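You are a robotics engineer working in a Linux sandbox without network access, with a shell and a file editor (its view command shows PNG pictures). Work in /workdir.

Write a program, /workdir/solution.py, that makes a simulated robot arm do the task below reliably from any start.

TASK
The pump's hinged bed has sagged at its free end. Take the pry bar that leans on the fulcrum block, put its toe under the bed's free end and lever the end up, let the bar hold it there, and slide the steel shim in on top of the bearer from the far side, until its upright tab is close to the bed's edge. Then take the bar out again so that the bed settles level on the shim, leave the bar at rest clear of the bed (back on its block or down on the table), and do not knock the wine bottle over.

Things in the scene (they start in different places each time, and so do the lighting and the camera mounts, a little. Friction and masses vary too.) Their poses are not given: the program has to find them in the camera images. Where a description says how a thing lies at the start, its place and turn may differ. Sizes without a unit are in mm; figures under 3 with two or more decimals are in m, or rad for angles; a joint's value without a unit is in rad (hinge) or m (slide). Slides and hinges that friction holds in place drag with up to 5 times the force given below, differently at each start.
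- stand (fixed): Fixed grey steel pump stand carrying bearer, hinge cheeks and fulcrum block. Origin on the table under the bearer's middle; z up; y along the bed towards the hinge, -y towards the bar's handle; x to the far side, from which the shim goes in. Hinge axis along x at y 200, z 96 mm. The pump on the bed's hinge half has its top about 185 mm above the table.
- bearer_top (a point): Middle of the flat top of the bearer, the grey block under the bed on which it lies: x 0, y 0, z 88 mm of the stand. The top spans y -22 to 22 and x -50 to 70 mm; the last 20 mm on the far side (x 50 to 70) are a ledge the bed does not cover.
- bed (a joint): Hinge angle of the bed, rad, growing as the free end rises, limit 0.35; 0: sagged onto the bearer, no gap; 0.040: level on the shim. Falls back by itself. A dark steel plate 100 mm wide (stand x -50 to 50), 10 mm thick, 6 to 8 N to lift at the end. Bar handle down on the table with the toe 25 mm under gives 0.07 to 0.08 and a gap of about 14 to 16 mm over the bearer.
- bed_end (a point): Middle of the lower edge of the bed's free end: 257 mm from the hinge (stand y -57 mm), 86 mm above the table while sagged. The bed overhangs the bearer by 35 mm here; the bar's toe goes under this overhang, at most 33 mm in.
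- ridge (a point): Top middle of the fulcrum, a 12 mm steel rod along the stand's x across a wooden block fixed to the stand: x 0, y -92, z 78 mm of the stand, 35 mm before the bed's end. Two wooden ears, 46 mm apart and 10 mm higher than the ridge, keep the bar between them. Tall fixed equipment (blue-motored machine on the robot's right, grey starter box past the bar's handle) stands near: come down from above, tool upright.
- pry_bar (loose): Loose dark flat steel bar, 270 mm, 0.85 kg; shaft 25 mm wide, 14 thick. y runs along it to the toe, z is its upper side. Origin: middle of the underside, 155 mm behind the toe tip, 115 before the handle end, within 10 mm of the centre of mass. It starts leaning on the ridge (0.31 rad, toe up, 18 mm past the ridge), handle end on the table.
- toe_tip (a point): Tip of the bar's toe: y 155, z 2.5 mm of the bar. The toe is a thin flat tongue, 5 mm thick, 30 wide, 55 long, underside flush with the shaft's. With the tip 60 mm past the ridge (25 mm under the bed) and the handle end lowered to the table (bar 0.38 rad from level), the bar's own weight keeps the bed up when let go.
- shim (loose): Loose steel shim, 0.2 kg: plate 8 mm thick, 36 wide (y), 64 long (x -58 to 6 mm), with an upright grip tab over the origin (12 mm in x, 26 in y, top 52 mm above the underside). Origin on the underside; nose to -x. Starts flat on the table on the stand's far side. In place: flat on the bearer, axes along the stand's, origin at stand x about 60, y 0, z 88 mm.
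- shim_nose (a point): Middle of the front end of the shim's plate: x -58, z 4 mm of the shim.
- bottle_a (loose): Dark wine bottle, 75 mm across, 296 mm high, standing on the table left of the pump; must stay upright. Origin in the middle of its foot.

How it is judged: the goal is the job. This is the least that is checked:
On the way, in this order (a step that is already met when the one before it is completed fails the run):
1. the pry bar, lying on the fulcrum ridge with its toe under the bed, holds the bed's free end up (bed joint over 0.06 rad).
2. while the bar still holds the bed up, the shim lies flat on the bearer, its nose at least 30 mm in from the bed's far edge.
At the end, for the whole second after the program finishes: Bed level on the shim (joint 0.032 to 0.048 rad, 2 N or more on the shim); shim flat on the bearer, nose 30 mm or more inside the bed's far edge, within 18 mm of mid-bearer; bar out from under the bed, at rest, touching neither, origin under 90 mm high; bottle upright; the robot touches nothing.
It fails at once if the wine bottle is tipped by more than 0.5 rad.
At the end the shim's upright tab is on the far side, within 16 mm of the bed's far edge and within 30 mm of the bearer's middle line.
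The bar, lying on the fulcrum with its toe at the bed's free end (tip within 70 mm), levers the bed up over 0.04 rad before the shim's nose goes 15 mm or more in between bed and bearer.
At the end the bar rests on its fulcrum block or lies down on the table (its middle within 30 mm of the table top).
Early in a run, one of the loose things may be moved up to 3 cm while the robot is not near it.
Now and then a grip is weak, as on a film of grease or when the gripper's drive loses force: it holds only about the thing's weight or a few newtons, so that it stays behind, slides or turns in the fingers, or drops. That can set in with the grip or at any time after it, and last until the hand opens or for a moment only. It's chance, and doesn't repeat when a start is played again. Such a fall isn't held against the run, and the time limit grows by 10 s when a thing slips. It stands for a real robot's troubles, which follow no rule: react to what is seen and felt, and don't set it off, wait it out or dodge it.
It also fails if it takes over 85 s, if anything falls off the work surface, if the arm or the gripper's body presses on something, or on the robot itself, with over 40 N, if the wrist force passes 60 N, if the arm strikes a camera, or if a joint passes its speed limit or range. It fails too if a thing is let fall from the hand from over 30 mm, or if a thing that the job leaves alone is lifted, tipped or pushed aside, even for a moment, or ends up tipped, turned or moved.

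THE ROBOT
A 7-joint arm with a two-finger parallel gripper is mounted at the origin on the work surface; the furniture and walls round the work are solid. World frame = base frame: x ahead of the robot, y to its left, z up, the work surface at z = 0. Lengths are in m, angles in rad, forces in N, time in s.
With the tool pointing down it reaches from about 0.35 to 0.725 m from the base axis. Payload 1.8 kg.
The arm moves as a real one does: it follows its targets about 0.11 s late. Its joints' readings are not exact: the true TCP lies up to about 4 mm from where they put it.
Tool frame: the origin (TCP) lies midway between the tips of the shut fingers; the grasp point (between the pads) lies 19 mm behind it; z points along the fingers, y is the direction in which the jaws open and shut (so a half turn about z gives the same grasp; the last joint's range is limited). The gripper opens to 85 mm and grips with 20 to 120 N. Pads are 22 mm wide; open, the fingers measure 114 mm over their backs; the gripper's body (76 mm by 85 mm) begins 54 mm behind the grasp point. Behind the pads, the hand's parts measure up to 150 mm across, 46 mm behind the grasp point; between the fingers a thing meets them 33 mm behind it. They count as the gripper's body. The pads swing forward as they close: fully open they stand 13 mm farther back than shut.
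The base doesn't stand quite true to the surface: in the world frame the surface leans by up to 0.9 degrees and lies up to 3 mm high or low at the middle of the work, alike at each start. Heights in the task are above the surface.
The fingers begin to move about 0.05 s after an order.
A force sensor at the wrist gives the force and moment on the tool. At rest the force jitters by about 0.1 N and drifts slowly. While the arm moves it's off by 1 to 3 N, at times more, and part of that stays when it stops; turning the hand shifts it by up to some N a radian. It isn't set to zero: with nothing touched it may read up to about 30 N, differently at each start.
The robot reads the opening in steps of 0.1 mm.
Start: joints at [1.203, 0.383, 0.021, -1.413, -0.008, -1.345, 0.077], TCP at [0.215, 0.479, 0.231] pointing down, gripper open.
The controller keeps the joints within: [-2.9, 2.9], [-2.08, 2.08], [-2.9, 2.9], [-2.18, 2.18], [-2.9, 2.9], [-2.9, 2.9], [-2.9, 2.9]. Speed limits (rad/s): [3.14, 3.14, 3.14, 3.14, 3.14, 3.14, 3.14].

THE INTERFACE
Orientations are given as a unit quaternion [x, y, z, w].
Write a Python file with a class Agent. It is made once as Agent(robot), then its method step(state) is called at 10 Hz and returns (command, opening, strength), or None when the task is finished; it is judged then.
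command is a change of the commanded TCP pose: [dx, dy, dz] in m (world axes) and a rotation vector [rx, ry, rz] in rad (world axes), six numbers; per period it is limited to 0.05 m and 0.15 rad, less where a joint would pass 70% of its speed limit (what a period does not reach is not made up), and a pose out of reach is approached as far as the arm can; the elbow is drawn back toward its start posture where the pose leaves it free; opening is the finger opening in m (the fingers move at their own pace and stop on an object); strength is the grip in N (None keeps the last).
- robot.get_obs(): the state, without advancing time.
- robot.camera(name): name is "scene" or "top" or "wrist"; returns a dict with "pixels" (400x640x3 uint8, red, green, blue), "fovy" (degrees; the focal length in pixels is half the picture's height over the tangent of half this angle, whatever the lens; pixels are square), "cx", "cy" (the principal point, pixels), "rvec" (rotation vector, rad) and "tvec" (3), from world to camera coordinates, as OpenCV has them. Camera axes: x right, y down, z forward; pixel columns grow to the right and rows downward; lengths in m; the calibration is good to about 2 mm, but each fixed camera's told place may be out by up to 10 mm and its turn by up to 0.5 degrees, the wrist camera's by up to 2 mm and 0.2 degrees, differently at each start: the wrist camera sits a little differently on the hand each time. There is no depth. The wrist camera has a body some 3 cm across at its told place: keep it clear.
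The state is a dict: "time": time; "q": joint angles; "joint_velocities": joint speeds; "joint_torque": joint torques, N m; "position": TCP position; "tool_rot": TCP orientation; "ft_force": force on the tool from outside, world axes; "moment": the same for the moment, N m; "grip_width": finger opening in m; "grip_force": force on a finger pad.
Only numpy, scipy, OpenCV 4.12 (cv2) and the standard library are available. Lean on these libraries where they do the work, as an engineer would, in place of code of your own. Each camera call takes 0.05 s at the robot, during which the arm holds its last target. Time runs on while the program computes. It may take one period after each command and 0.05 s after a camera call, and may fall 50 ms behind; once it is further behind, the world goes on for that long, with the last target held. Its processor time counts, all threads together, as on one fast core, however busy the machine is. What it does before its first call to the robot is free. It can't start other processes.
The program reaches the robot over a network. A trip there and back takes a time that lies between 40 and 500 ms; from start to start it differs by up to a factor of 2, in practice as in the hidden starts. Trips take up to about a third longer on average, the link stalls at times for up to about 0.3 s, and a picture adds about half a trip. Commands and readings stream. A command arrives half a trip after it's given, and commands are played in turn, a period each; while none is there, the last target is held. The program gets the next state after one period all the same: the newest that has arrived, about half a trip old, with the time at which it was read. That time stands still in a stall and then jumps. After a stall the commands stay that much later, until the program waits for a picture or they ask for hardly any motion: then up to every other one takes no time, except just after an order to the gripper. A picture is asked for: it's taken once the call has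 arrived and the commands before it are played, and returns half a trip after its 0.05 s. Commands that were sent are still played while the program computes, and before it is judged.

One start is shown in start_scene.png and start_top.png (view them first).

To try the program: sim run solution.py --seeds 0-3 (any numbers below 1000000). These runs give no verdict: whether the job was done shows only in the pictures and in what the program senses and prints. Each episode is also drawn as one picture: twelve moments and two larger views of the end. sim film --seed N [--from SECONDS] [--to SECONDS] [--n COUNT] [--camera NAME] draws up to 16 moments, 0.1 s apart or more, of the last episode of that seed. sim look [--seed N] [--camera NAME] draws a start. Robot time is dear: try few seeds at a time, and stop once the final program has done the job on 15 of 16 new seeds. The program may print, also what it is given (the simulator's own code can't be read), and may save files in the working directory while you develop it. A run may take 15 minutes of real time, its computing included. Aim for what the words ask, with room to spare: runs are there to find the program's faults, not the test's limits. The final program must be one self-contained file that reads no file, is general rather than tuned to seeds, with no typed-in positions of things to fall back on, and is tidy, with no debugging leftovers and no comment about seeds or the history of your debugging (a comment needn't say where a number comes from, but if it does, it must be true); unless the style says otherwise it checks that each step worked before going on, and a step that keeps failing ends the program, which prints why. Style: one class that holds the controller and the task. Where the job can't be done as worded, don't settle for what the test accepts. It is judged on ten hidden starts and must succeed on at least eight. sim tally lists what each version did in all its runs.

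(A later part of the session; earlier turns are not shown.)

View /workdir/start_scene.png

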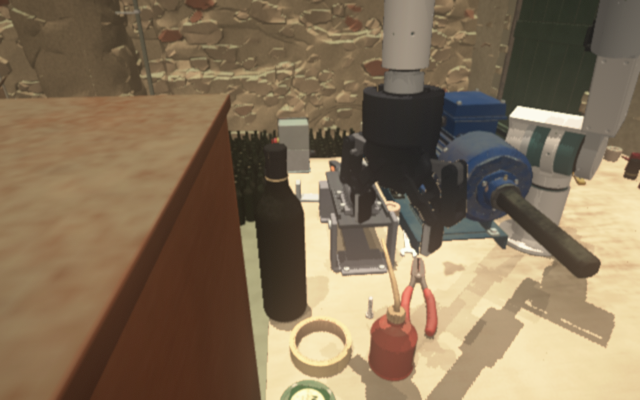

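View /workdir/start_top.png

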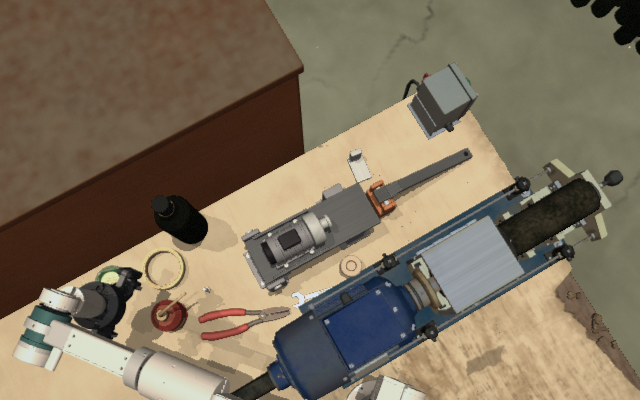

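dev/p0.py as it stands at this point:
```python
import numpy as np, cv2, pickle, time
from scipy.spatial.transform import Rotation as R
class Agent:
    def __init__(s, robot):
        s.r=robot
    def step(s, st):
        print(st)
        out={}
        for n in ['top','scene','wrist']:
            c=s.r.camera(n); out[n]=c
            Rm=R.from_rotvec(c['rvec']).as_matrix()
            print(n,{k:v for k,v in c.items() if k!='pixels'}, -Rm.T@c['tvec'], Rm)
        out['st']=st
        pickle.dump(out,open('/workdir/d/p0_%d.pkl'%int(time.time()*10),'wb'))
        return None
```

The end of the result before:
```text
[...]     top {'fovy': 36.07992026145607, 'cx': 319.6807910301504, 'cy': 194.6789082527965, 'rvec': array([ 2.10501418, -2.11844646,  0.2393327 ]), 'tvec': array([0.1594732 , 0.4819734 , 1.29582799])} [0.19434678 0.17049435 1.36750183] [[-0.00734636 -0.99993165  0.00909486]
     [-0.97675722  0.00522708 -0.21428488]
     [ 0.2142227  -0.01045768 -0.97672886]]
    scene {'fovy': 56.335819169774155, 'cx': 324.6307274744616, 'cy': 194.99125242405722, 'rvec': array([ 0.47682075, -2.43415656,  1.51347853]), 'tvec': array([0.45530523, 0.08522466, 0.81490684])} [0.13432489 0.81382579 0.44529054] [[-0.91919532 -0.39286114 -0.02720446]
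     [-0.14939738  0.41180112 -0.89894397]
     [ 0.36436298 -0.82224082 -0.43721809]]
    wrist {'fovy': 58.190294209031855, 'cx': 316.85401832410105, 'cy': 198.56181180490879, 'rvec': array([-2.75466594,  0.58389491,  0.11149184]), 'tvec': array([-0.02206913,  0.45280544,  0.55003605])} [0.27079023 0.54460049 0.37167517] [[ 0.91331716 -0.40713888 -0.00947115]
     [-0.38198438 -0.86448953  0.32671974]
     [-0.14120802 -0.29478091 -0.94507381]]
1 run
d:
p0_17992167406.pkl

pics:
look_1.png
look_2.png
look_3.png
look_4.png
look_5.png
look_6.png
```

```bash
cd /workdir; cat > dev/u.py <<'E'
import numpy as np, cv2, pickle, glob
from scipy.spatial.transform import Rotation as R
np.set_printoptions(precision=4,suppress=True,linewidth=150)
def K(c): return 200/np.tan(np.radians(c['fovy'])/2)
def pos(c): return -R.from_rotvec(c['rvec']).as_matrix().T@c['tvec']
def ray(c,u,v): return R.from_rotvec(c['rvec']).as_matrix().T@np.array([(u-c['cx'])/K(c),(v-c['cy'])/K(c),1])
def back(c,u,v,z):
    d=ray(c,u,v);p=pos(c);return p+d*(z-p[2])/d[2]
def proj(c,P):
    X=np.atleast_2d(P)@R.from_rotvec(c['rvec']).as_matrix().T+c['tvec']
    return X[:,:2]/X[:,2:]*K(c)+[c['cx'],c['cy']]
E
cat > dev/a.py <<'E'
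from u import *
o=pickle.load(open(glob.glob('d/p0*')[0],'rb'))
st=o['st'];T=R.from_quat(st['tool_rot']).as_matrix();w=o['wrist']
print(T); print(T.T@(pos(w)-st['position'])); print(T.T@R.from_rotvec(w['rvec']).as_matrix().T)
c=o['top']
for n,u,v,z in [('ridge',417,190,.078),('handle',510,153,.01),('shim',381,155,0.01),('bottle',213,232,0),('bottletop',190,210,.296),('box',445,135,0),('boxtop',470,85,.2),('motor',390,320,.25),('hinge',295,245,.1),('knob',405,265,.1),('knob',540,187,.1),('grey',460,247,.2),('grey',515,222,.2)]: print(n,back(c,u,v,z))
cv2.imwrite('d/x.png',cv2.resize(c['pixels'][100:300,260:580,::-1],None,fx=4,fy=4,interpolation=cv2.INTER_CUBIC))
E
python3 dev/a.py
```

View /workdir/d/x.png

```text
[[ 0.4076  0.9131 -0.009 ]
 [ 0.9131 -0.4076 -0.0017]
 [-0.0053 -0.0075 -1.    ]]
[ 0.0836  0.0254 -0.1428]
[[ 0.0006 -0.9468 -0.3218]
 [ 1.      0.0012 -0.0017]
 [ 0.002  -0.3218  0.9468]]
ridge [ 0.4864 -0.0533  0.078 ]
handle [ 0.5881 -0.2833  0.01  ]
shim [0.5847 0.0144 0.01  ]
bottle [0.4097 0.3961 0.    ]
bottletop [0.4028 0.3892 0.296 ]
box [ 0.6353 -0.1377  0.    ]
boxtop [ 0.6768 -0.1489  0.2   ]
motor [0.2097 0.0347 0.25  ]
hinge [0.3657 0.2089 0.1   ]
knob [ 0.3228 -0.0181  0.1   ]
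knob [ 0.4866 -0.3117  0.1   ]
grey [ 0.3464 -0.1099  0.2   ]
grey [ 0.3943 -0.2192  0.2   ]
```

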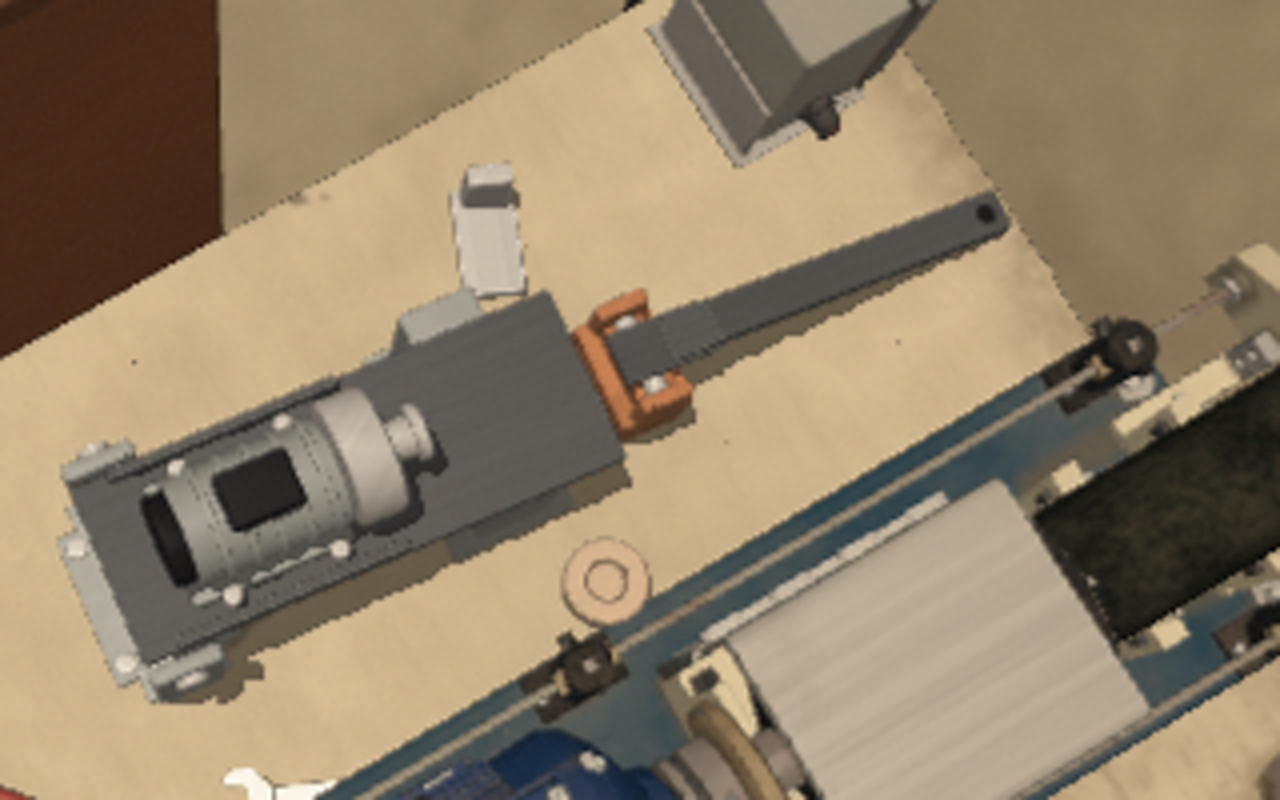

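```bash
cd /workdir; cat >> dev/u.py <<'E'
def tri(obs):
    A=np.zeros((3,3));b=np.zeros(3)
    for c,u,v in obs:
        d=ray(c,u,v);d/=np.linalg.norm(d);M=np.eye(3)-np.outer(d,d);A+=M;b+=M@pos(c)
    return np.linalg.solve(A,b)
E
cat > dev/a.py <<'E'
from u import *
o=pickle.load(open(glob.glob('d/p0*')[0],'rb'))
t,s=o['top'],o['scene']
P=tri([(t,319,72),(s,223,98)]);print(P,proj(t,P),proj(s,P))
print(back(t,0,240,P[2]),back(t,280,0,P[2]))
P=tri([(t,441,81),(s,305,124)]);print(P,proj(t,P),proj(s,P))
for uv in [(441,81),(462,116),(494,98),(475,66)]: print(back(t,*uv,P[2]))
E
python3 dev/a.py
```

```text
[0.6627 0.156  0.2892] [[320.3575  74.1636]] [[220.762   97.3956]]
[0.3522 0.7225 0.2892] [0.8161 0.2327 0.2892]
[ 0.6478 -0.1095  0.1761] [[448.8452 102.8187]] [[288.8653 119.5269]]
[ 0.6957 -0.0957  0.1761]
[ 0.6191 -0.135   0.1761]
[ 0.6579 -0.2034  0.1761]
[ 0.7289 -0.1685  0.1761]
```

```bash
cd /workdir; cat > dev/p0.py <<'E'
import pickle, time
class Agent:
    def __init__(s, robot):
        s.r=robot
    def step(s, st):
        out={n:s.r.camera(n) for n in ['top','scene']}
        out['st']=st
        n='/workdir/d/top_%d.pkl'%int(time.time()*1000)
        pickle.dump(out,open(n,'wb')); print(n)
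        return None
E
sim run dev/p0.py --seeds 0-11 | grep -v peaks | paste - - - 
cat > dev/a.py <<'E'
from u import *
ims=[]
for f in sorted(glob.glob('d/top_*')):
    c=pickle.load(open(f,'rb'))['top']
    X,Y=np.meshgrid(np.arange(.75,.25,-.00125),np.arange(.35,-.35,-.00125),indexing='ij')
    P=np.stack([X,Y,0*X+.06],-1); uv=proj(c,P.reshape(-1,3)).reshape(*X.shape,2).astype('f4')
    ims.append(cv2.remap(c['pixels'],uv,None,cv2.INTER_CUBIC)[...,::-1])
cv2.imwrite('d/x.png',np.vstack([np.hstack(ims[i:i+3]) for i in range(0,12,3)]))
E
python3 dev/a.py
```

View /workdir/d/x.png

```text
seed 0: ran (1.54 s)	  printed:	    /workdir/d/top_1799216898354.pkl
seed 1: ran (1.54 s)	  printed:	    /workdir/d/top_1799216904599.pkl
seed 2: ran (1.66 s)	  printed:	    /workdir/d/top_1799216905865.pkl
seed 3: ran (1.57 s)	  printed:	    /workdir/d/top_1799216905109.pkl
seed 4: ran (1.53 s)	  printed:	    /workdir/d/top_1799216922556.pkl
seed 5: ran (1.7 s)	  printed:	    /workdir/d/top_1799216928335.pkl
seed 6: ran (1.58 s)	  printed:	    /workdir/d/top_1799216928165.pkl
seed 7: ran (1.52 s)	  printed:	    /workdir/d/top_1799216931633.pkl
seed 8: ran (1.56 s)	  printed:	    /workdir/d/top_1799216942592.pkl
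seed 9: ran (1.52 s)	  printed:	    /workdir/d/top_1799216947631.pkl
seed 10: ran (1.52 s)	  printed:	    /workdir/d/top_1799216948656.pkl
seed 11: ran (1.53 s)	  printed:	    /workdir/d/top_1799216950411.pkl
12 run
```

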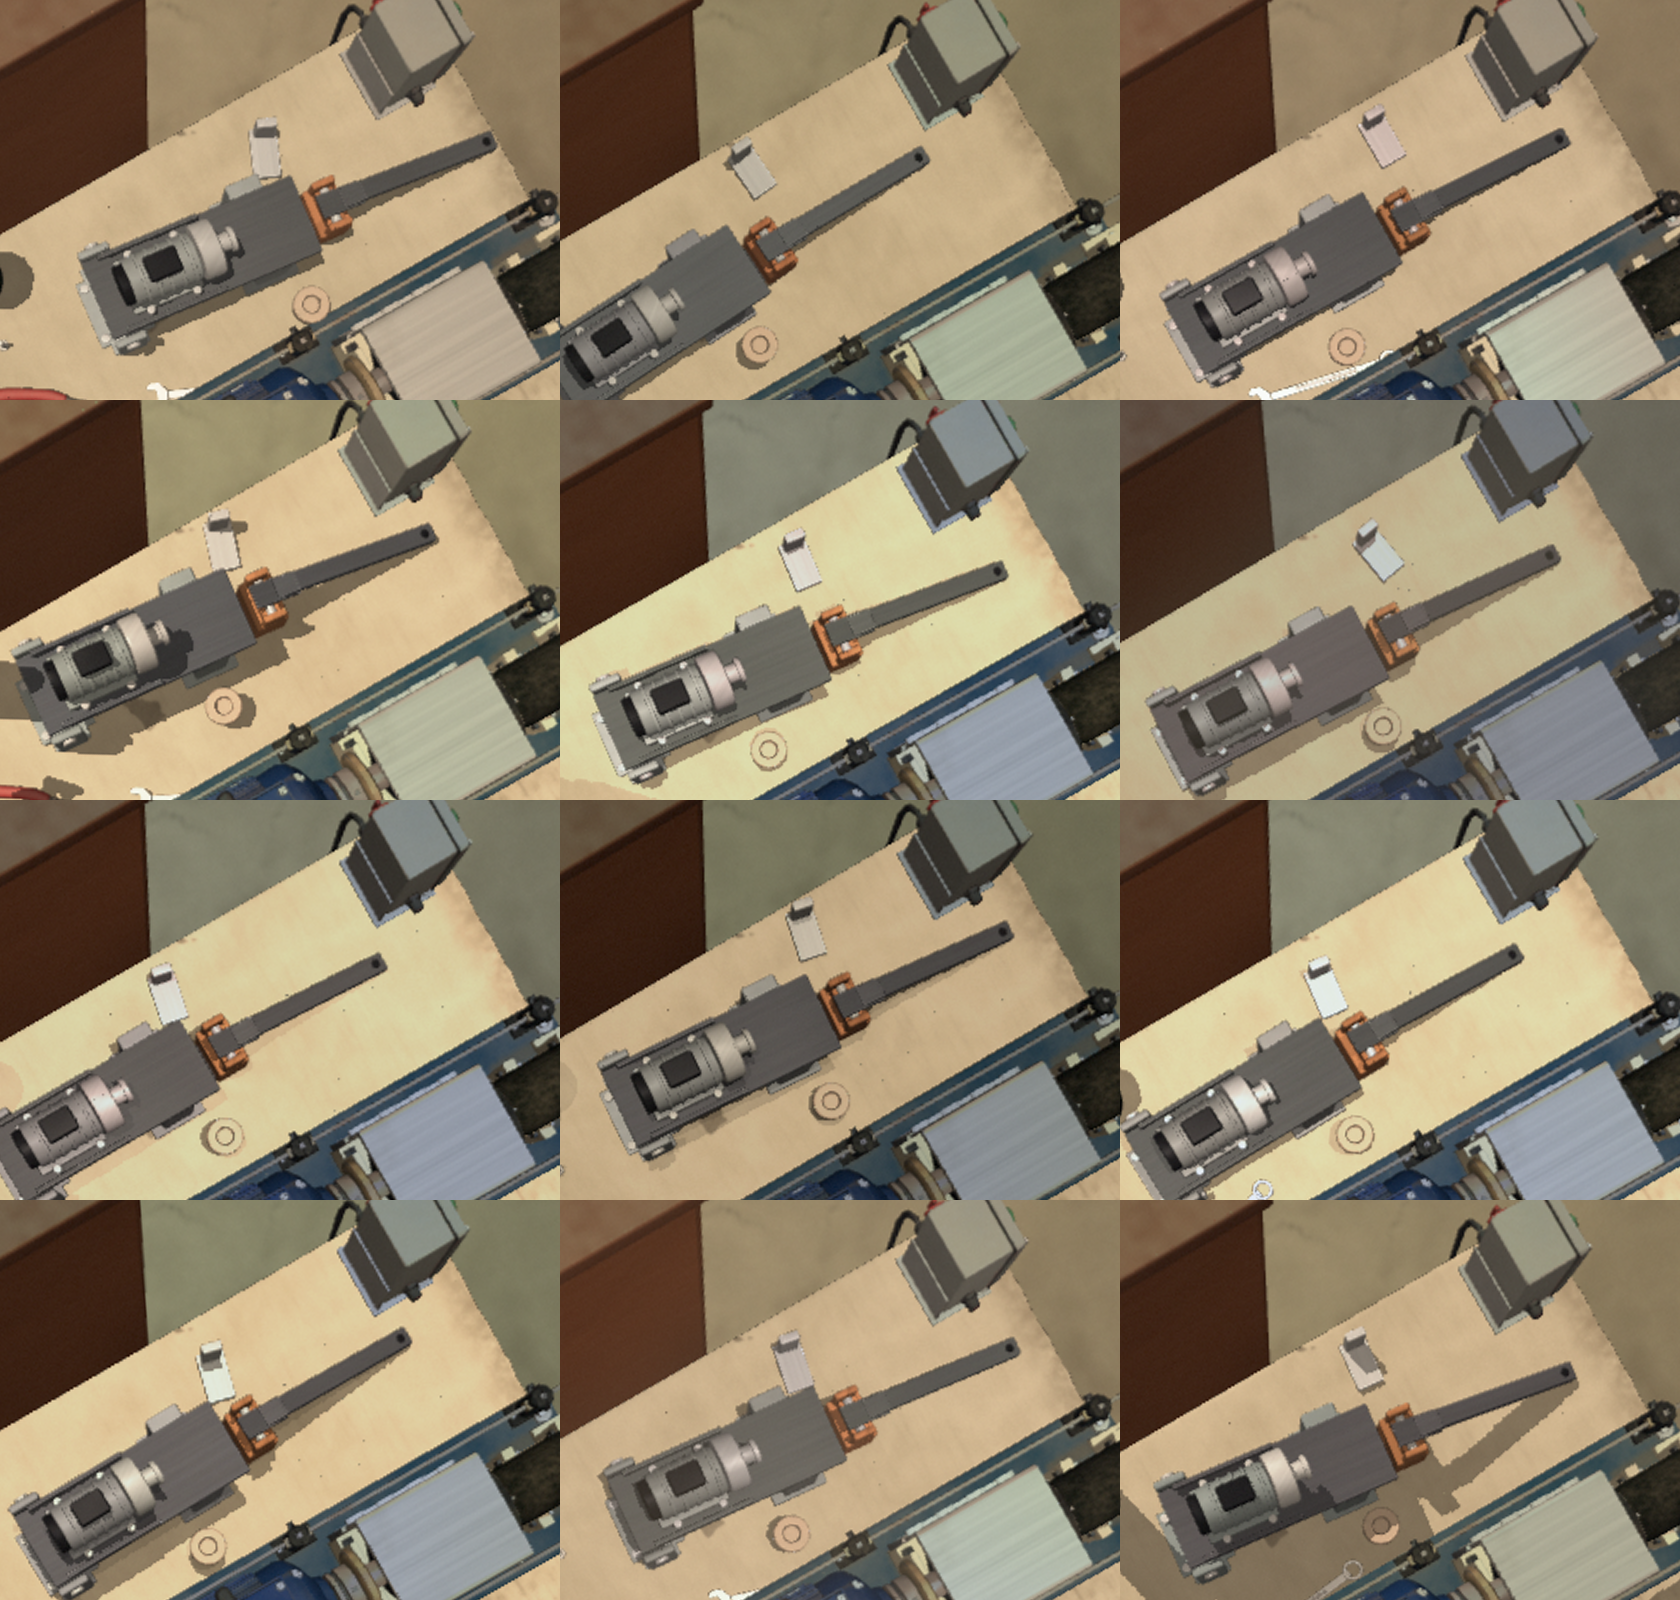

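```bash
cd /workdir; cat > dev/coarse.py <<'E'
from u import *
def coarse(c):
    rgb=cv2.GaussianBlur(c['pixels'],(0,0),.7).astype('f4')+1
    r,g,b=cv2.split(rgb)
    orange=((r>1.45*g)&(g>1.25*b)&(r>100)).astype('u1')
    dark=((rgb.max(2)<135)&(rgb.max(2)<1.3*rgb.min(2))).astype('f4')
    n,lab,stats,cen=cv2.connectedComponentsWithStats(cv2.dilate(orange,np.ones((5,5))))
    def grid(xs,ys,z): return np.array([(x,y,z(y)) for x in xs for y in ys])
    bed=grid(np.linspace(-.042,.042,7),np.linspace(-.05,0,5),lambda y:.097)
    bar=grid([-.006,0,.006],np.linspace(-.31,-.13,12),lambda y:.092+(y+.092)*.32)
    side=grid([-.024,.024],np.linspace(-.31,-.15,12),lambda y:.092+(y+.092)*.32)
    out=[]
    for i in range(1,n):
        if not 100<stats[i,4]<2000: continue
        p=back(c,*cen[i],.075)
        for a in np.radians(np.arange(0,360,1.)):
            M=R.from_rotvec([0,0,a]).as_matrix(); o=p-M@[0,-.088,.075]
            m=[cv2.remap(dark,proj(c,P@M.T+o)[None].astype('f4'),None,cv2.INTER_LINEAR).mean() for P in (bed,bar,side)]
            out.append((m[0]+m[1]-m[2],i,stats[i,4],a,o))
    out.sort(key=lambda t:-t[0])
    return out[0],[t[0] for t in out if t[1]!=out[0][1] or abs(t[3]-out[0][3])>.3][:1]
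if __name__=='__main__':
    for f in sorted(glob.glob('d/top_*')): print(coarse(pickle.load(open(f,'rb'))['top']))
E
python3 dev/coarse.py
cat > dev/p1.py <<'E'
import time
E
(cat dev/u.py; sed -n '2,/^if __name/p' dev/coarse.py | head -n -1; cat <<'E'
import time
class Agent:
    def __init__(s, robot):
        s.r=robot; s.g=None; s.log=[]; s.op=.05
    def step(s, st):
        s.st=st
        if s.g is None:
            s.p=st['position'].copy(); s.R=R.from_quat(st['tool_rot']); s.g=s.run()
        return next(s.g,None)
    def move(s,p,Rt,T):
        p0,R0=s.p,s.R; rv=(Rt*R0.inv()).as_rotvec(); n=int(T*10)
        for i in range(1,n+1):
            t=i/n; t=t*t*(3-2*t)
            pn=p0+(p-p0)*t; Rn=R.from_rotvec(rv*t)*R0
            c=np.r_[pn-s.p,(Rn*s.R.inv()).as_rotvec()]; s.p,s.R=pn,Rn
            yield c,s.op,40
    def snap(s):
        for i in range(3): yield np.zeros(6),s.op,40
        c=s.r.camera('wrist')
        yield np.zeros(6),s.op,40
        st=s.st;T=R.from_quat(st['tool_rot'])
        print(round(st['time'],2),'err',st['position']-s.p,(T*s.R.inv()).as_rotvec(),'cam',T.inv().apply(pos(c)-st['position']),(T.inv()*R.from_rotvec(c['rvec']).inv()).as_rotvec(),'\n q',st['q'],st['ft_force'])
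        s.log.append((c,st))
    def run(s):
        top=s.r.camera('top')
        (_,_,_,a,o),_=coarse(top); o[2]=0
        S=R.from_rotvec([0,0,a])
        def tool(y): return S*R.from_rotvec([0,0,y])*R.from_rotvec([np.pi,0,0])
        yield from s.move(s.p+[0,0,.1],s.R,.8)
        yield from s.move(o+S.apply([.03,-.05,.32]),tool(0),2.5)
        yield from s.snap()
        yield from s.move(o+S.apply([.05,-.06,.20]),tool(0),1)
        yield from s.snap()
        yield from s.move(o+S.apply([.11,-.06,.15]),tool(0),1)
        yield from s.snap()
        yield from s.move(o+S.apply([.0,-.1,.2]),tool(0),1)
        yield from s.move(o+S.apply([0,-.1,.17]),tool(-np.pi/2),2)
        yield from s.snap()
        yield from s.move(o+S.apply([0,-.1,.2]),tool(0),2)
        yield from s.move(o+S.apply([0,-.15,.17]),tool(np.pi/2),2)
        yield from s.snap()
        yield from s.move(o+S.apply([0,-.2,.12]),tool(np.pi/2),1)
        yield from s.snap()
        pickle.dump((top,a,o,s.log),open('/workdir/d/w_%d.pkl'%int(time.time()*1000),'wb'))
E
) > dev/p1.py; sim run dev/p1.py --seeds 0
```

```text
((np.float32(2.0), 29, np.int32(663), np.float64(0.4188790204786391), array([ 0.4489,  0.0284, -0.    ])), [np.float32(0.94285715)])
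((np.float32(1.4286054), 22, np.int32(257), np.float64(0.7155849933176751), array([ 0.3615,  0.1418, -0.    ])), [np.float32(1.3753914)])
((np.float32(2.0), 31, np.int32(581), np.float64(0.5061454830783556), array([ 0.4278,  0.0779, -0.    ])), [np.float32(0.85227555)])
((np.float32(2.0), 18, np.int32(545), np.float64(0.4363323129985824), array([ 0.4584,  0.1045, -0.    ])), [np.float32(0.8477338)])
((np.float32(2.0), 1, np.int32(634), np.float64(0.4188790204786391), array([ 0.4126,  0.0888, -0.    ])), [np.float32(0.777729)])
((np.float32(1.1979011), 3, np.int32(124), np.float64(0.6632251157578453), array([ 0.3768,  0.0708, -0.    ])), [np.float32(1.0115525)])
((np.float32(2.0), 1, np.int32(608), np.float64(0.5061454830783556), array([ 0.3964,  0.154 , -0.    ])), [np.float32(0.7343719)])
((np.float32(2.0), 1, np.int32(592), np.float64(0.4537856055185257), array([ 0.4517,  0.0788, -0.    ])), [np.float32(1.037252)])
((np.float32(2.0), 2, np.int32(626), np.float64(0.5585053606381855), array([ 0.3931,  0.1272, -0.    ])), [np.float32(0.7404405)])
((np.float32(2.0), 1, np.int32(597), np.float64(0.5585053606381855), array([ 0.4148,  0.1161, -0.    ])), [np.float32(0.7279448)])
((np.float32(2.0), 22, np.int32(653), np.float64(0.4537856055185257), array([ 0.4326,  0.0698, -0.    ])), [np.float32(0.7633619)])
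((np.float32(2.0), 14, np.int32(619), np.float64(0.3839724354387525), array([ 0.4188,  0.0834, -0.    ])), [np.float32(0.809871)])
seed 0: ran (18.64 s, 0.7 s of it while the program computed)
  peaks (forces smoothed over 0.04 s; joint_speed as a share of its limit): {'wrist_N': 1.22, 'joint_speed': 0.38}
  printed:
    4.63 err [0.004  0.0008 0.0008] [-0.005  -0.0065 -0.0019] cam [ 0.0828  0.0255 -0.1433] [-0.2544 -0.2578  1.5548] 
     q [ 0.2305  0.3457 -0.24   -1.2448  0.0756 -1.5539 -0.4132] [  9.9346   7.3874 -16.8984]
    6.17 err [0.0031 0.0003 0.0012] [-0.0052 -0.0065 -0.0028] cam [ 0.0835  0.0254 -0.1436] [-0.2555 -0.2571  1.5547] 
     q [ 0.1596  0.42   -0.1408 -1.4593  0.0545 -1.26   -0.4011] [  9.5391   7.3619 -16.6147]
    7.69 err [0.0042 0.0004 0.0015] [-0.0048 -0.0096 -0.003 ] cam [ 0.0834  0.0255 -0.143 ] [-0.2561 -0.2578  1.5548] 
     q [ 0.1283  0.5595 -0.0474 -1.3707  0.0209 -1.2027 -0.3347] [ 10.2055   7.4581 -16.8436]
    11.22 err [0.0036 0.0004 0.0008] [-0.0083  0.0049 -0.0044] cam [ 0.0833  0.0262 -0.1437] [-0.2564 -0.2589  1.5564] 
     q [ 0.1219  0.4191 -0.2367 -1.5642  0.0942 -1.1745  1.0249] [  8.3878  -3.5006 -16.7877]
    15.77 err [0.0033 0.0014 0.0018] [ 0.0093 -0.005  -0.0012] cam [ 0.0825  0.0244 -0.143 ] [-0.2564 -0.2606  1.556 ] 
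     q [-0.2916  0.3949  0.2091 -1.5625 -0.0756 -1.1888 -2.0584] [ -0.7226   8.9445 -16.6965]
    17.3 err [0.0032 0.0001 0.0019] [ 0.0079 -0.0052 -0.0035] cam [ 0.0827  0.0249 -0.1428] [-0.2561 -0.2587  1.5565] 
     q [-0.3028  0.5156  0.123  -1.5196 -0.058  -1.1067 -2.1557] [ -1.1518   8.5897 -16.8555]
seed 0 drawn, picture: /workdir/pics/film_14_0.png
1 run
```

```bash
cd /workdir; cat > dev/a.py <<'E'
from u import *
top,a,o,log=pickle.load(open(sorted(glob.glob('d/w_*'))[-1],'rb'))
ims=[cv2.resize(c['pixels'][...,::-1],None,fx=1.5,fy=1.5,interpolation=cv2.INTER_CUBIC) for c,_ in log]
cv2.imwrite('d/x.png',np.vstack([np.hstack(ims[i:i+2]) for i in range(0,6,2)]))
E
python3 dev/a.py
```

View /workdir/d/x.png

View /workdir/pics/film_14_0.png

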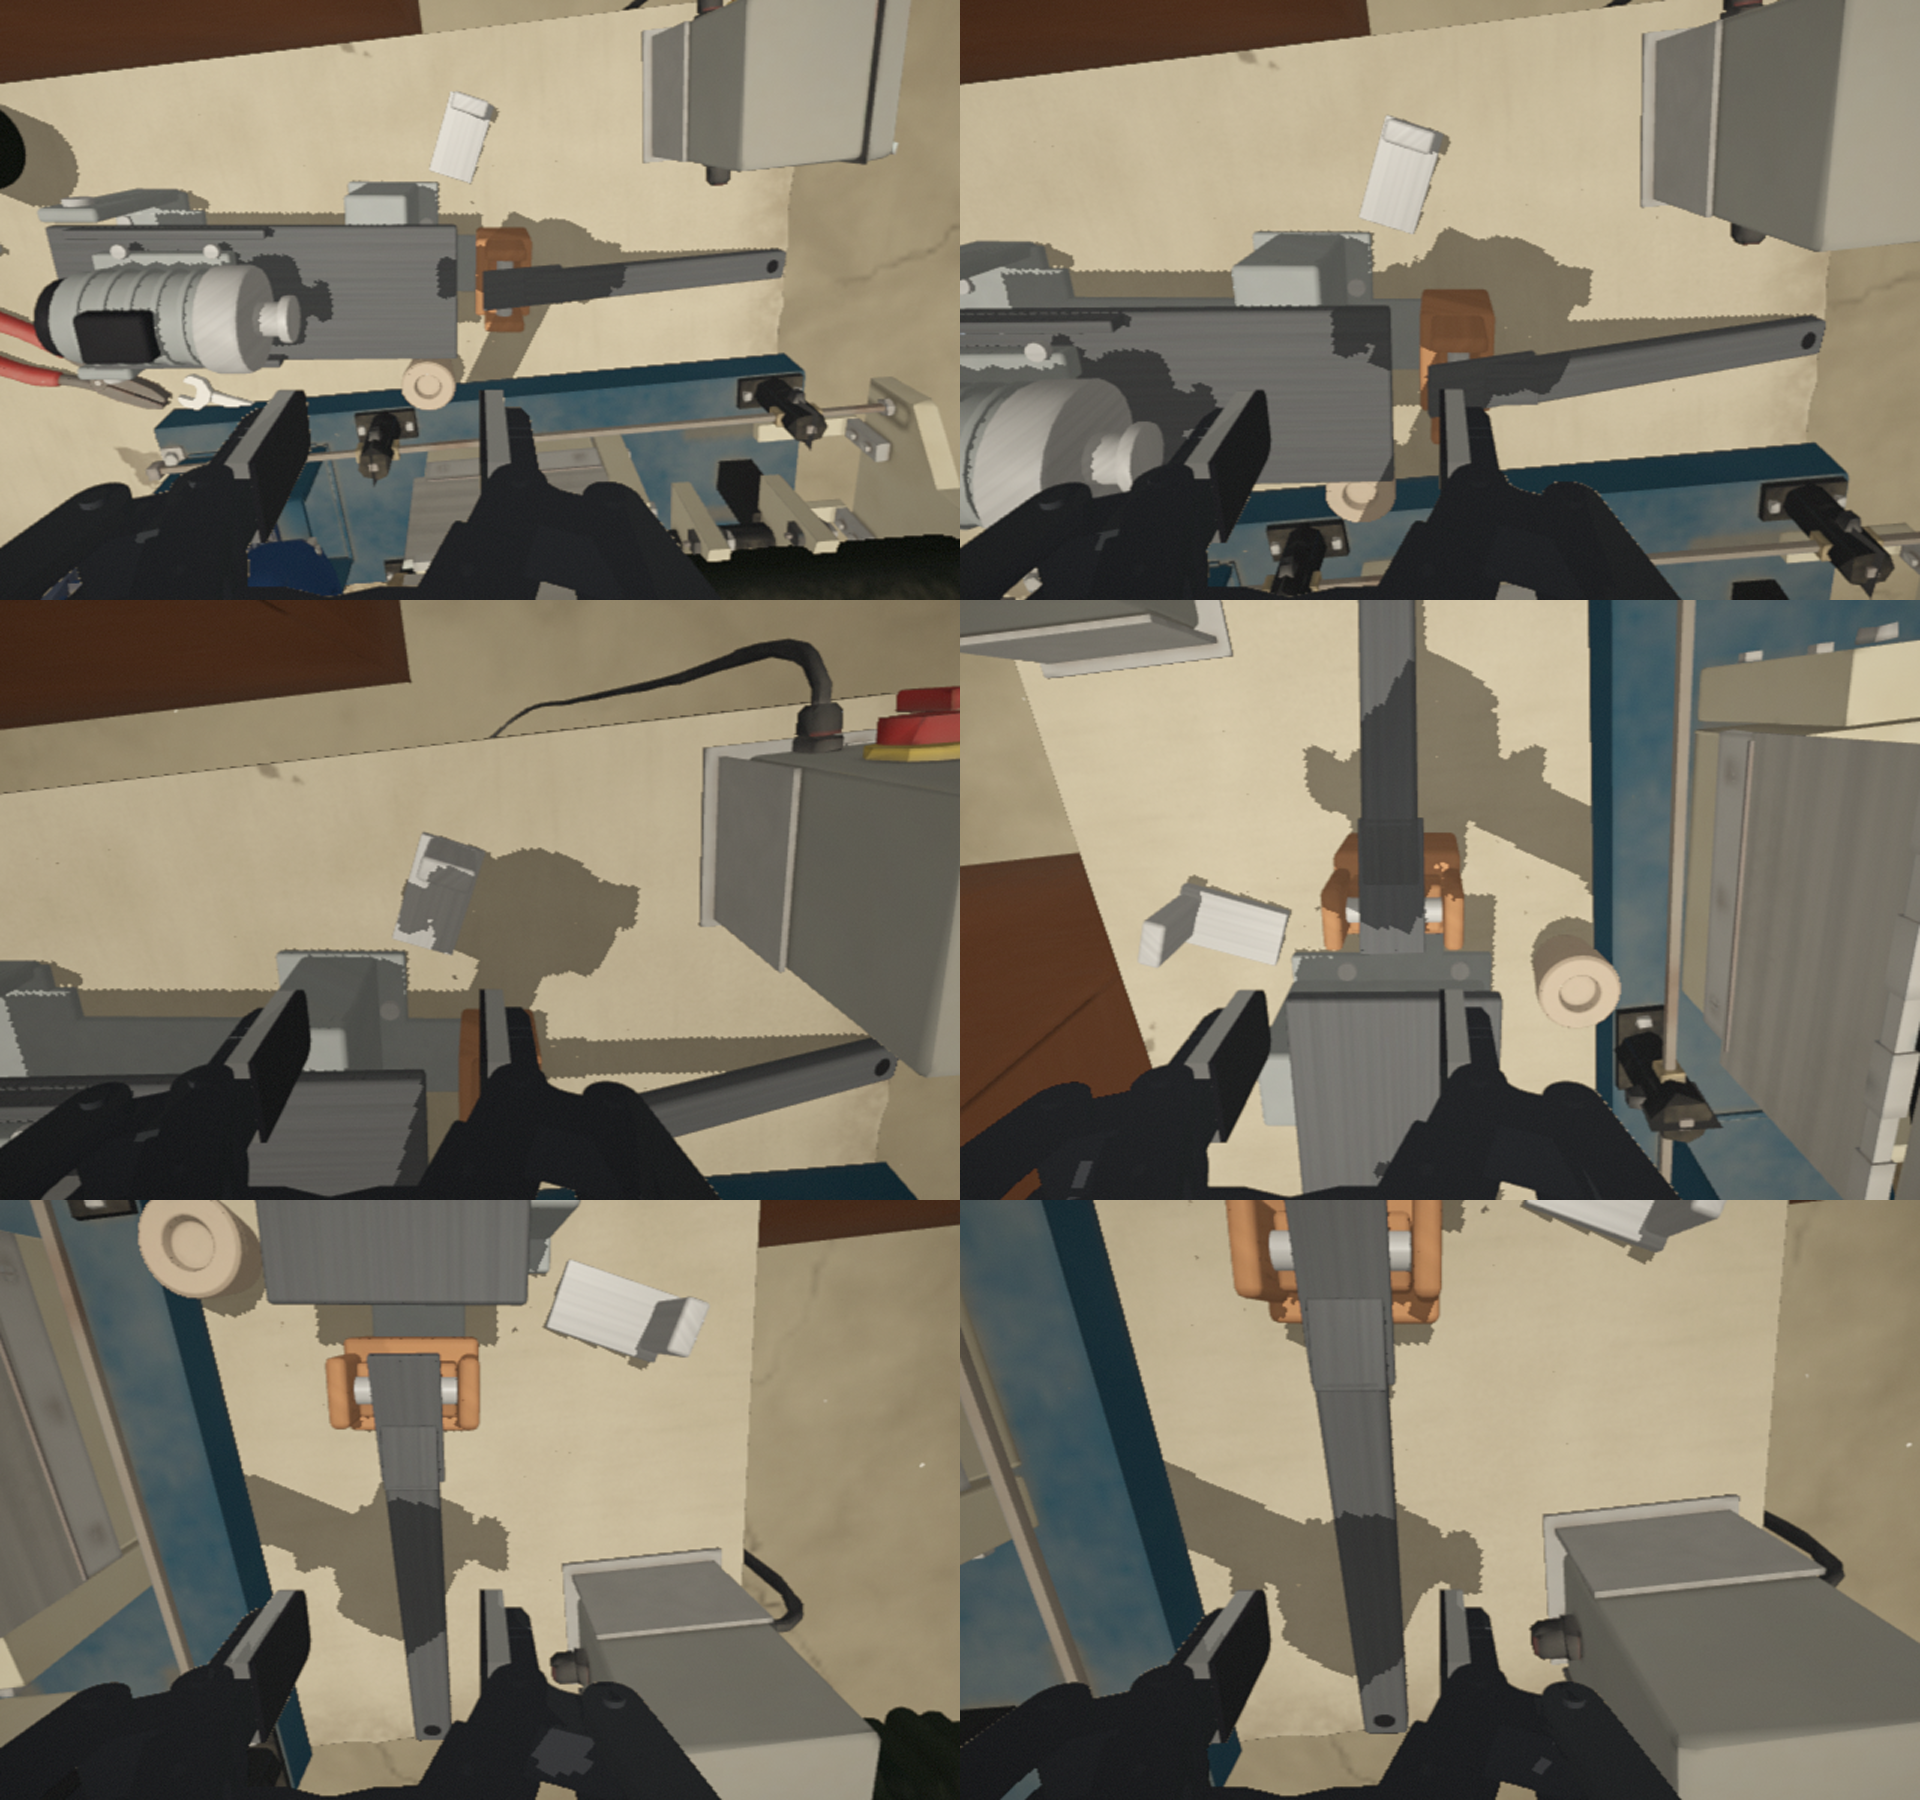

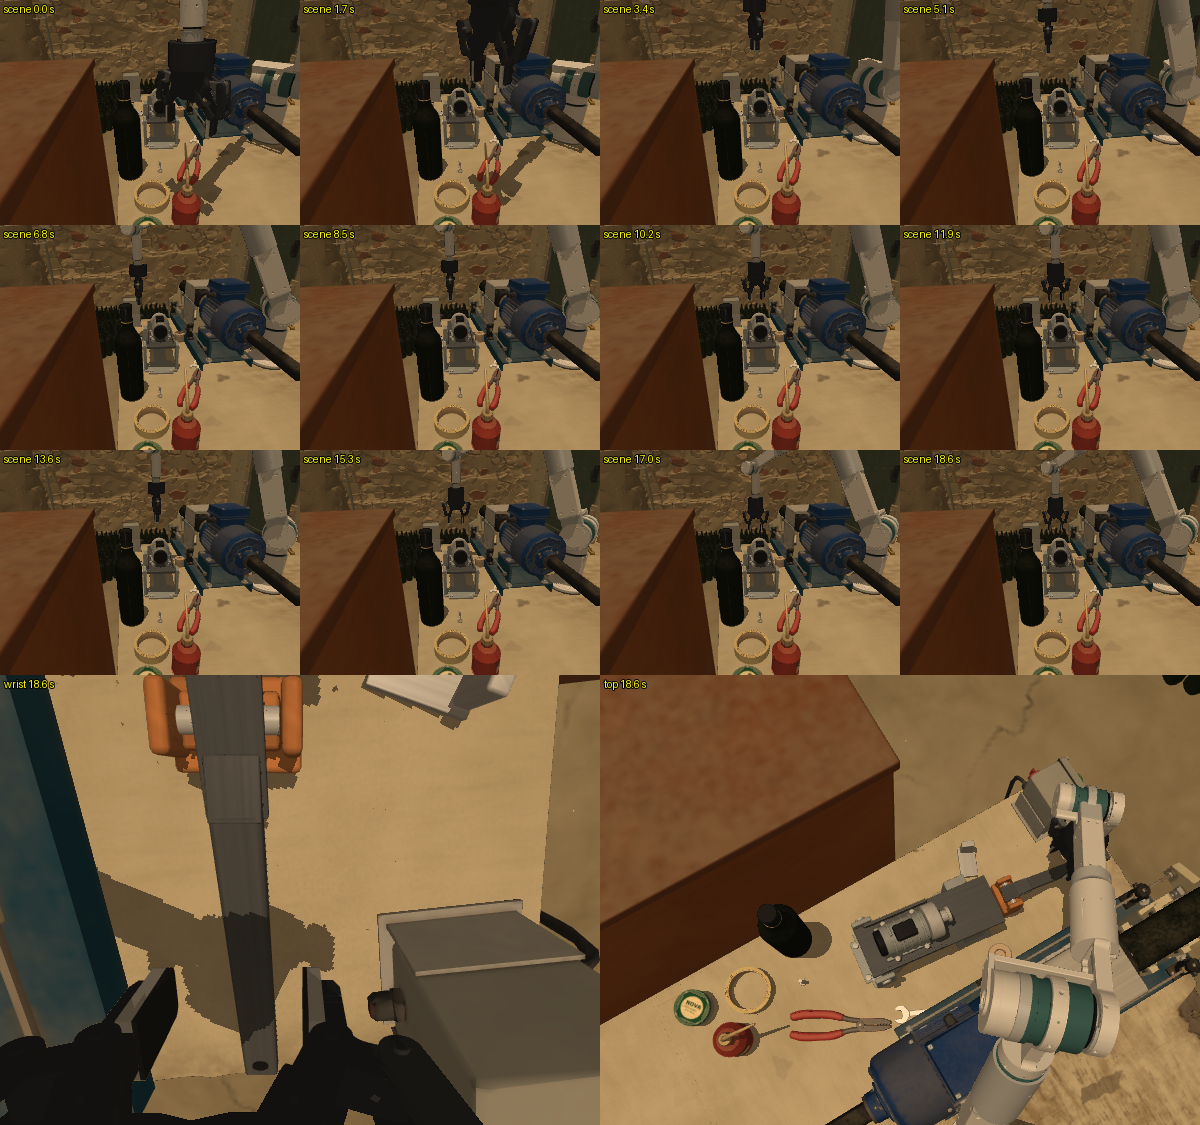

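```bash
cd /workdir; cat > dev/a.py <<'E'
from u import *
top,a,o,log=pickle.load(open(sorted(glob.glob('d/w_*'))[-1],'rb'))
def crop(i,x,y): 
    return cv2.resize(log[i][0]['pixels'][y:y+160,x:x+180,::-1],None,fx=5,fy=5,interpolation=cv2.INTER_CUBIC)
cv2.imwrite('d/x.png',np.vstack([np.hstack([crop(4,190,40),crop(3,200,130)]),np.hstack([crop(1,220,130),crop(0,220,90)])]))
c=[l[0] for l in log]
S=R.from_rotvec([0,0,a])
def T(*obs):
    P=tri([(c[i],u/1.5,v/1.5) for i,u,v in obs]); print(P,S.inv().apply(P-o),[proj(c[i],P)*1.5-[u,v] for i,u,v in obs])
T((0,744,170),(1,855,250),(2,925,473))
T((0,643,163),(1,683,207),(2,700,325),(4,563,364))
T((0,718,180),(1,787,240),(4,553,467))
T((4,878,535),(5,960,520))
E
python3 dev/a.py
```

View /workdir/d/x.png

```text
[ 0.623  -0.1464  0.149 ] [ 0.0879 -0.2305  0.149 ] [array([[-0.8332, -0.736 ]]), array([[4.0902, 1.5033]]), array([[-3.44  , -1.1295]])]
[ 0.6124 -0.1361  0.0071] [ 0.0825 -0.2168  0.0071] [array([[ 0.639 , -2.5508]]), array([[-1.8321, -0.2689]]), array([[-0.275 ,  1.7105]]), array([[-1.9438,  1.3126]])]
[ 0.6197 -0.1784  0.0551] [ 0.0719 -0.2584  0.0551] [array([[-0.7984, -0.2965]]), array([[-0.3408, -0.5502]]), array([[-0.7675,  1.4369]])]
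[ 0.8623 -0.1572  0.0189] [ 0.3021 -0.3377  0.0189] [array([[-1.2605, -2.6458]]), array([[1.7525, 3.1594]])]
```

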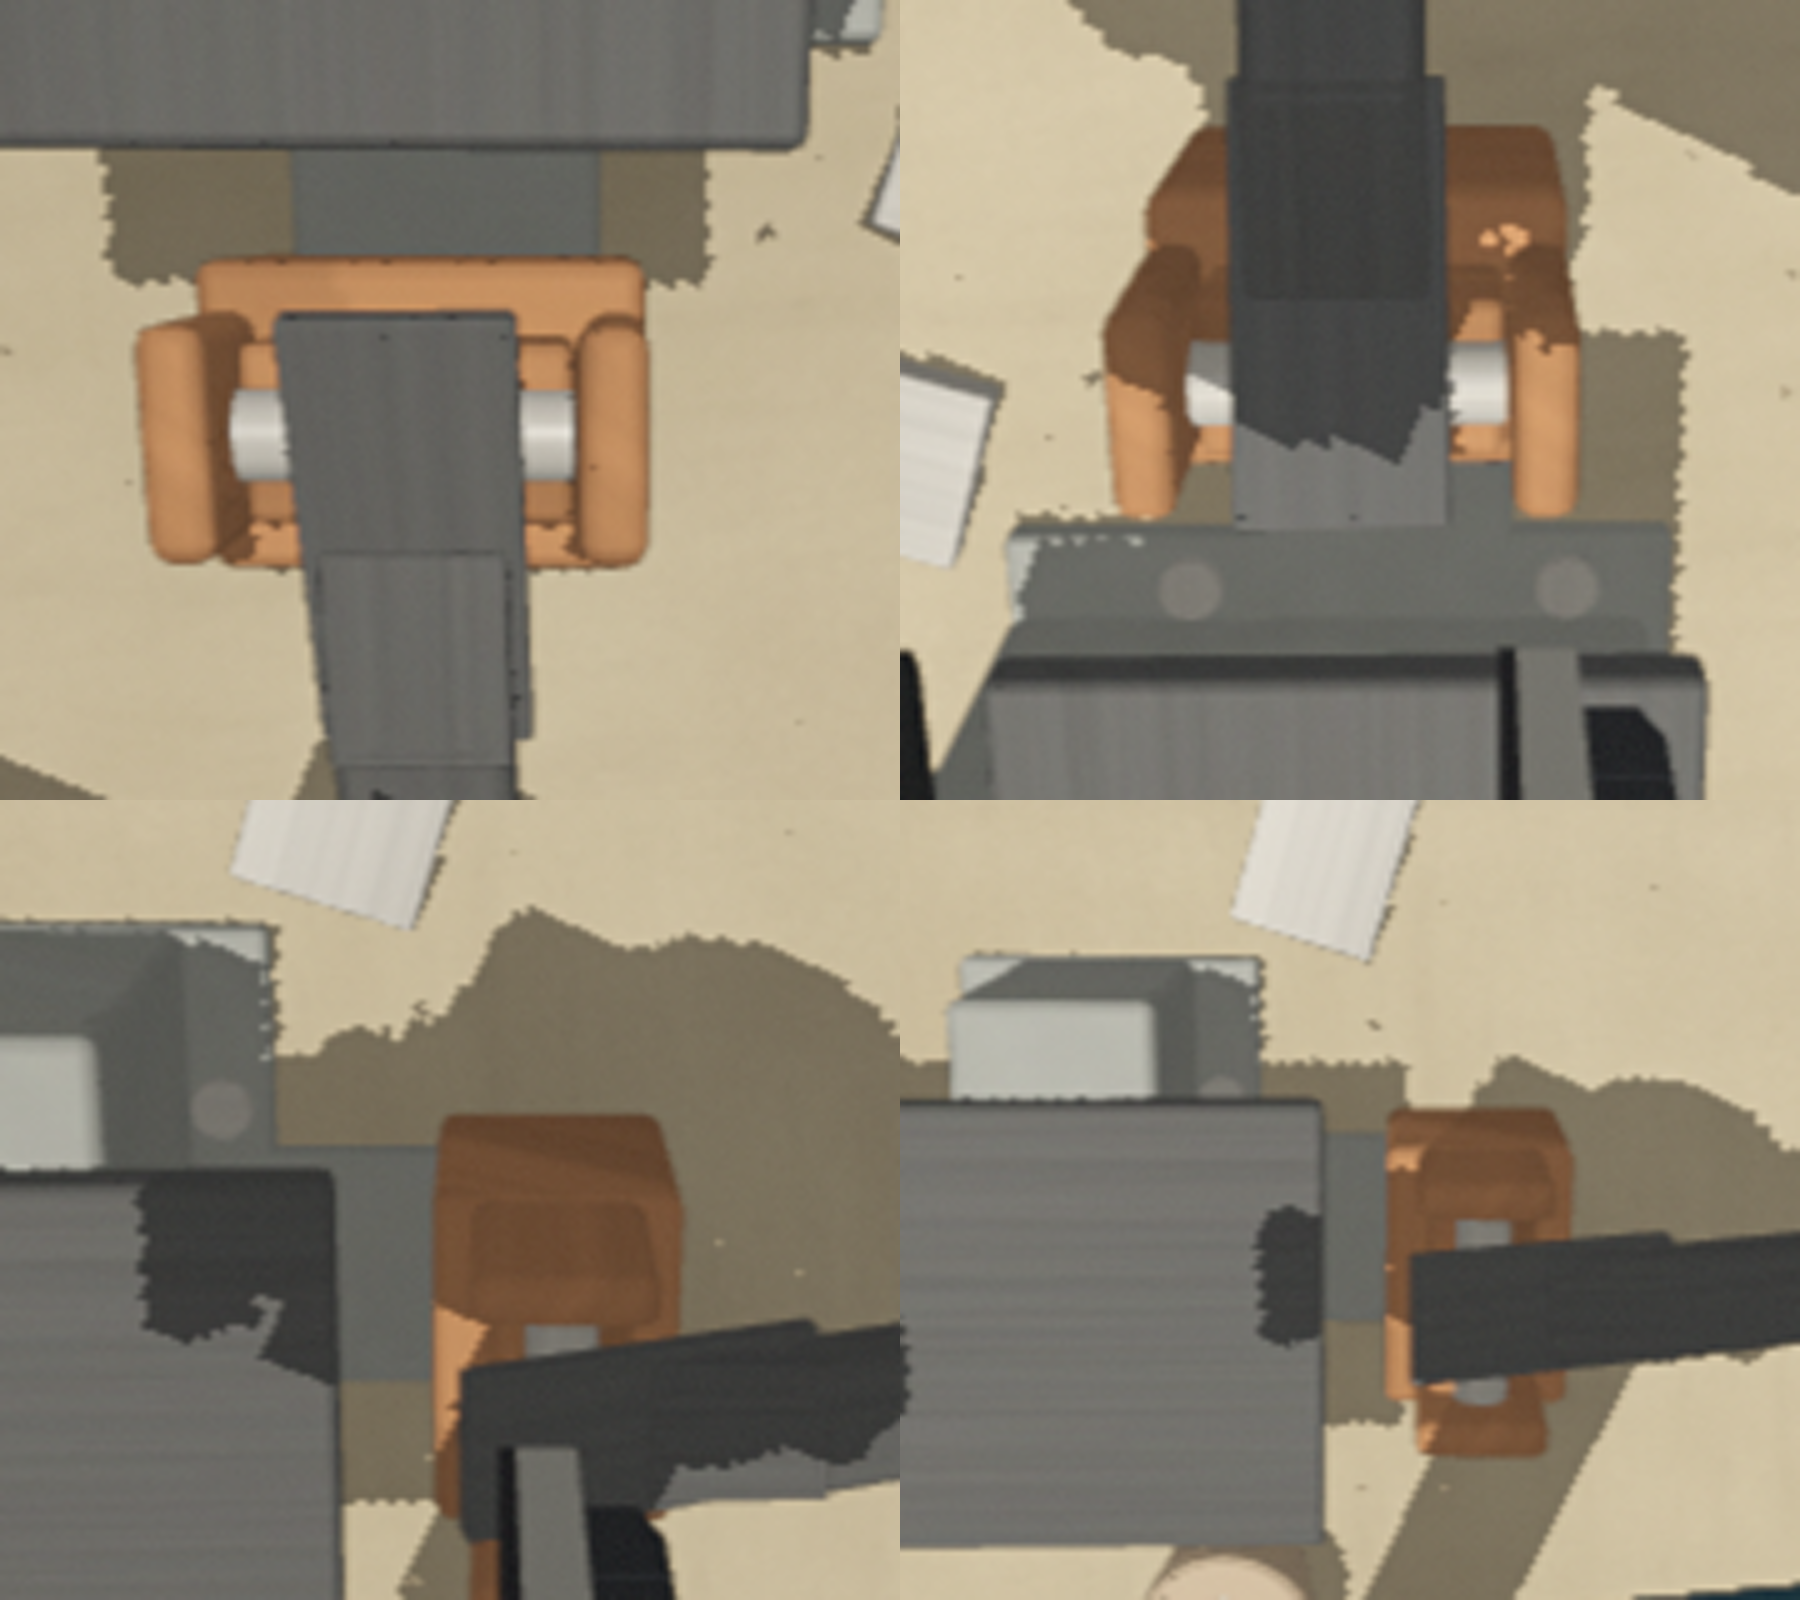

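```bash
cd /workdir; sed -i 's/^    r,g,b=cv2.split(rgb)/    rgb*=np.array([1.2,1,.72])*rgb.mean()\/rgb.mean((0,1)); r,g,b=cv2.split(rgb)/; s/(r>100))/(r>.85*rgb.mean()))/' dev/coarse.py
cat > dev/a.py <<'E'
from coarse import *
ref=None
for f in sorted(glob.glob('d/top_*')):
    c=pickle.load(open(f,'rb'))['top']
    X,Y=np.meshgrid(np.arange(.75,.58,-.001),np.arange(-.05,-.22,-.001),indexing='ij')
    P=np.stack([X,Y,0*X+.06],-1); uv=proj(c,P.reshape(-1,3)).reshape(*X.shape,2).astype('f4')
    im=cv2.remap(c['pixels'],uv,None,cv2.INTER_CUBIC)[...,1]
    if ref is None: ref=im[25:-25,25:-25]
    _,m,_,l=cv2.minMaxLoc(cv2.matchTemplate(im,ref,cv2.TM_CCOEFF_NORMED))
    sh=np.array([25-l[1],25-l[0],0])*.001
    (s,_,ar,a,o),s2=coarse(c)
    S=R.from_rotvec([0,0,a])
    print(s,s2,ar,round(m,2),np.degrees(a).round(),o-sh,S.inv().apply(np.array([.623,-.1464,.149])+sh-o)*1000,c['pixels'].mean((0,1)))
E
python3 dev/a.py
```

```text
2.0 [np.float32(0.77134484)] 679 1.0 24.0 [ 0.4486  0.0283 -0.    ] [  88.3252 -230.5195  149.    ] [134.4849 113.1225  89.6919]
2.0 [np.float32(0.7290326)] 647 0.97 33.0 [ 0.4016  0.1476 -0.    ] [  25.5511 -367.1627  149.    ] [128.995  111.9029  87.7988]
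2.0 [np.float32(0.8280692)] 619 0.97 29.0 [ 0.43    0.0837 -0.    ] [  57.2906 -294.8166  149.    ] [133.1029 112.2029  90.5541]
2.0 [np.float32(0.7084356)] 596 0.98 25.0 [ 0.4538  0.1018 -0.    ] [  48.4946 -296.4441  149.    ] [138.119  120.6892  94.9009]
0.28502065 [np.float32(0.20412946)] 1177 0.96 174.0 [ 0.1713  0.3631 -0.    ] [-502.5269  459.4753  149.    ] [127.7703 117.2252  97.9212]
0.21512857 [np.float32(0.20062934)] 1049 0.95 183.0 [ 0.2014  0.3869 -0.    ] [-393.1488  554.6428  149.    ] [116.8332 105.5954  90.2778]
0.22886828 [np.float32(0.2110212)] 762 0.96 185.0 [ 0.225   0.3509 -0.    ] [-353.1035  530.1056  149.    ] [126.6126 115.0435  95.4519]
0.8891183 [np.float32(0.76696426)] 126 0.97 148.0 [ 0.6961 -0.1935 -0.    ] [ 86.9594  -1.1545 149.    ] [113.8455 101.6472  82.2584]
0.48782006 [np.float32(0.28822544)] 110 0.97 351.0 [ 0.2393  0.8273 -0.    ] [ 531.2659 -901.699   149.    ] [131.6779 119.7679  99.5181]
0.33496094 [np.float32(0.23976004)] 1149 0.97 172.0 [ 0.1721  0.366  -0.    ] [-517.8277  444.7063  149.    ] [130.2813 117.1922  94.8742]
1.9740514 [np.float32(0.74269015)] 688 0.97 26.0 [ 0.4394  0.0638 -0.    ] [  72.8357 -269.4289  149.    ] [137.1509 116.6578  93.1663]
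2.0 [np.float32(0.7146454)] 668 0.98 23.0 [ 0.4338  0.0806 -0.    ] [  85.4276 -282.8652  149.    ] [126.1534 108.1628  85.9729]
```

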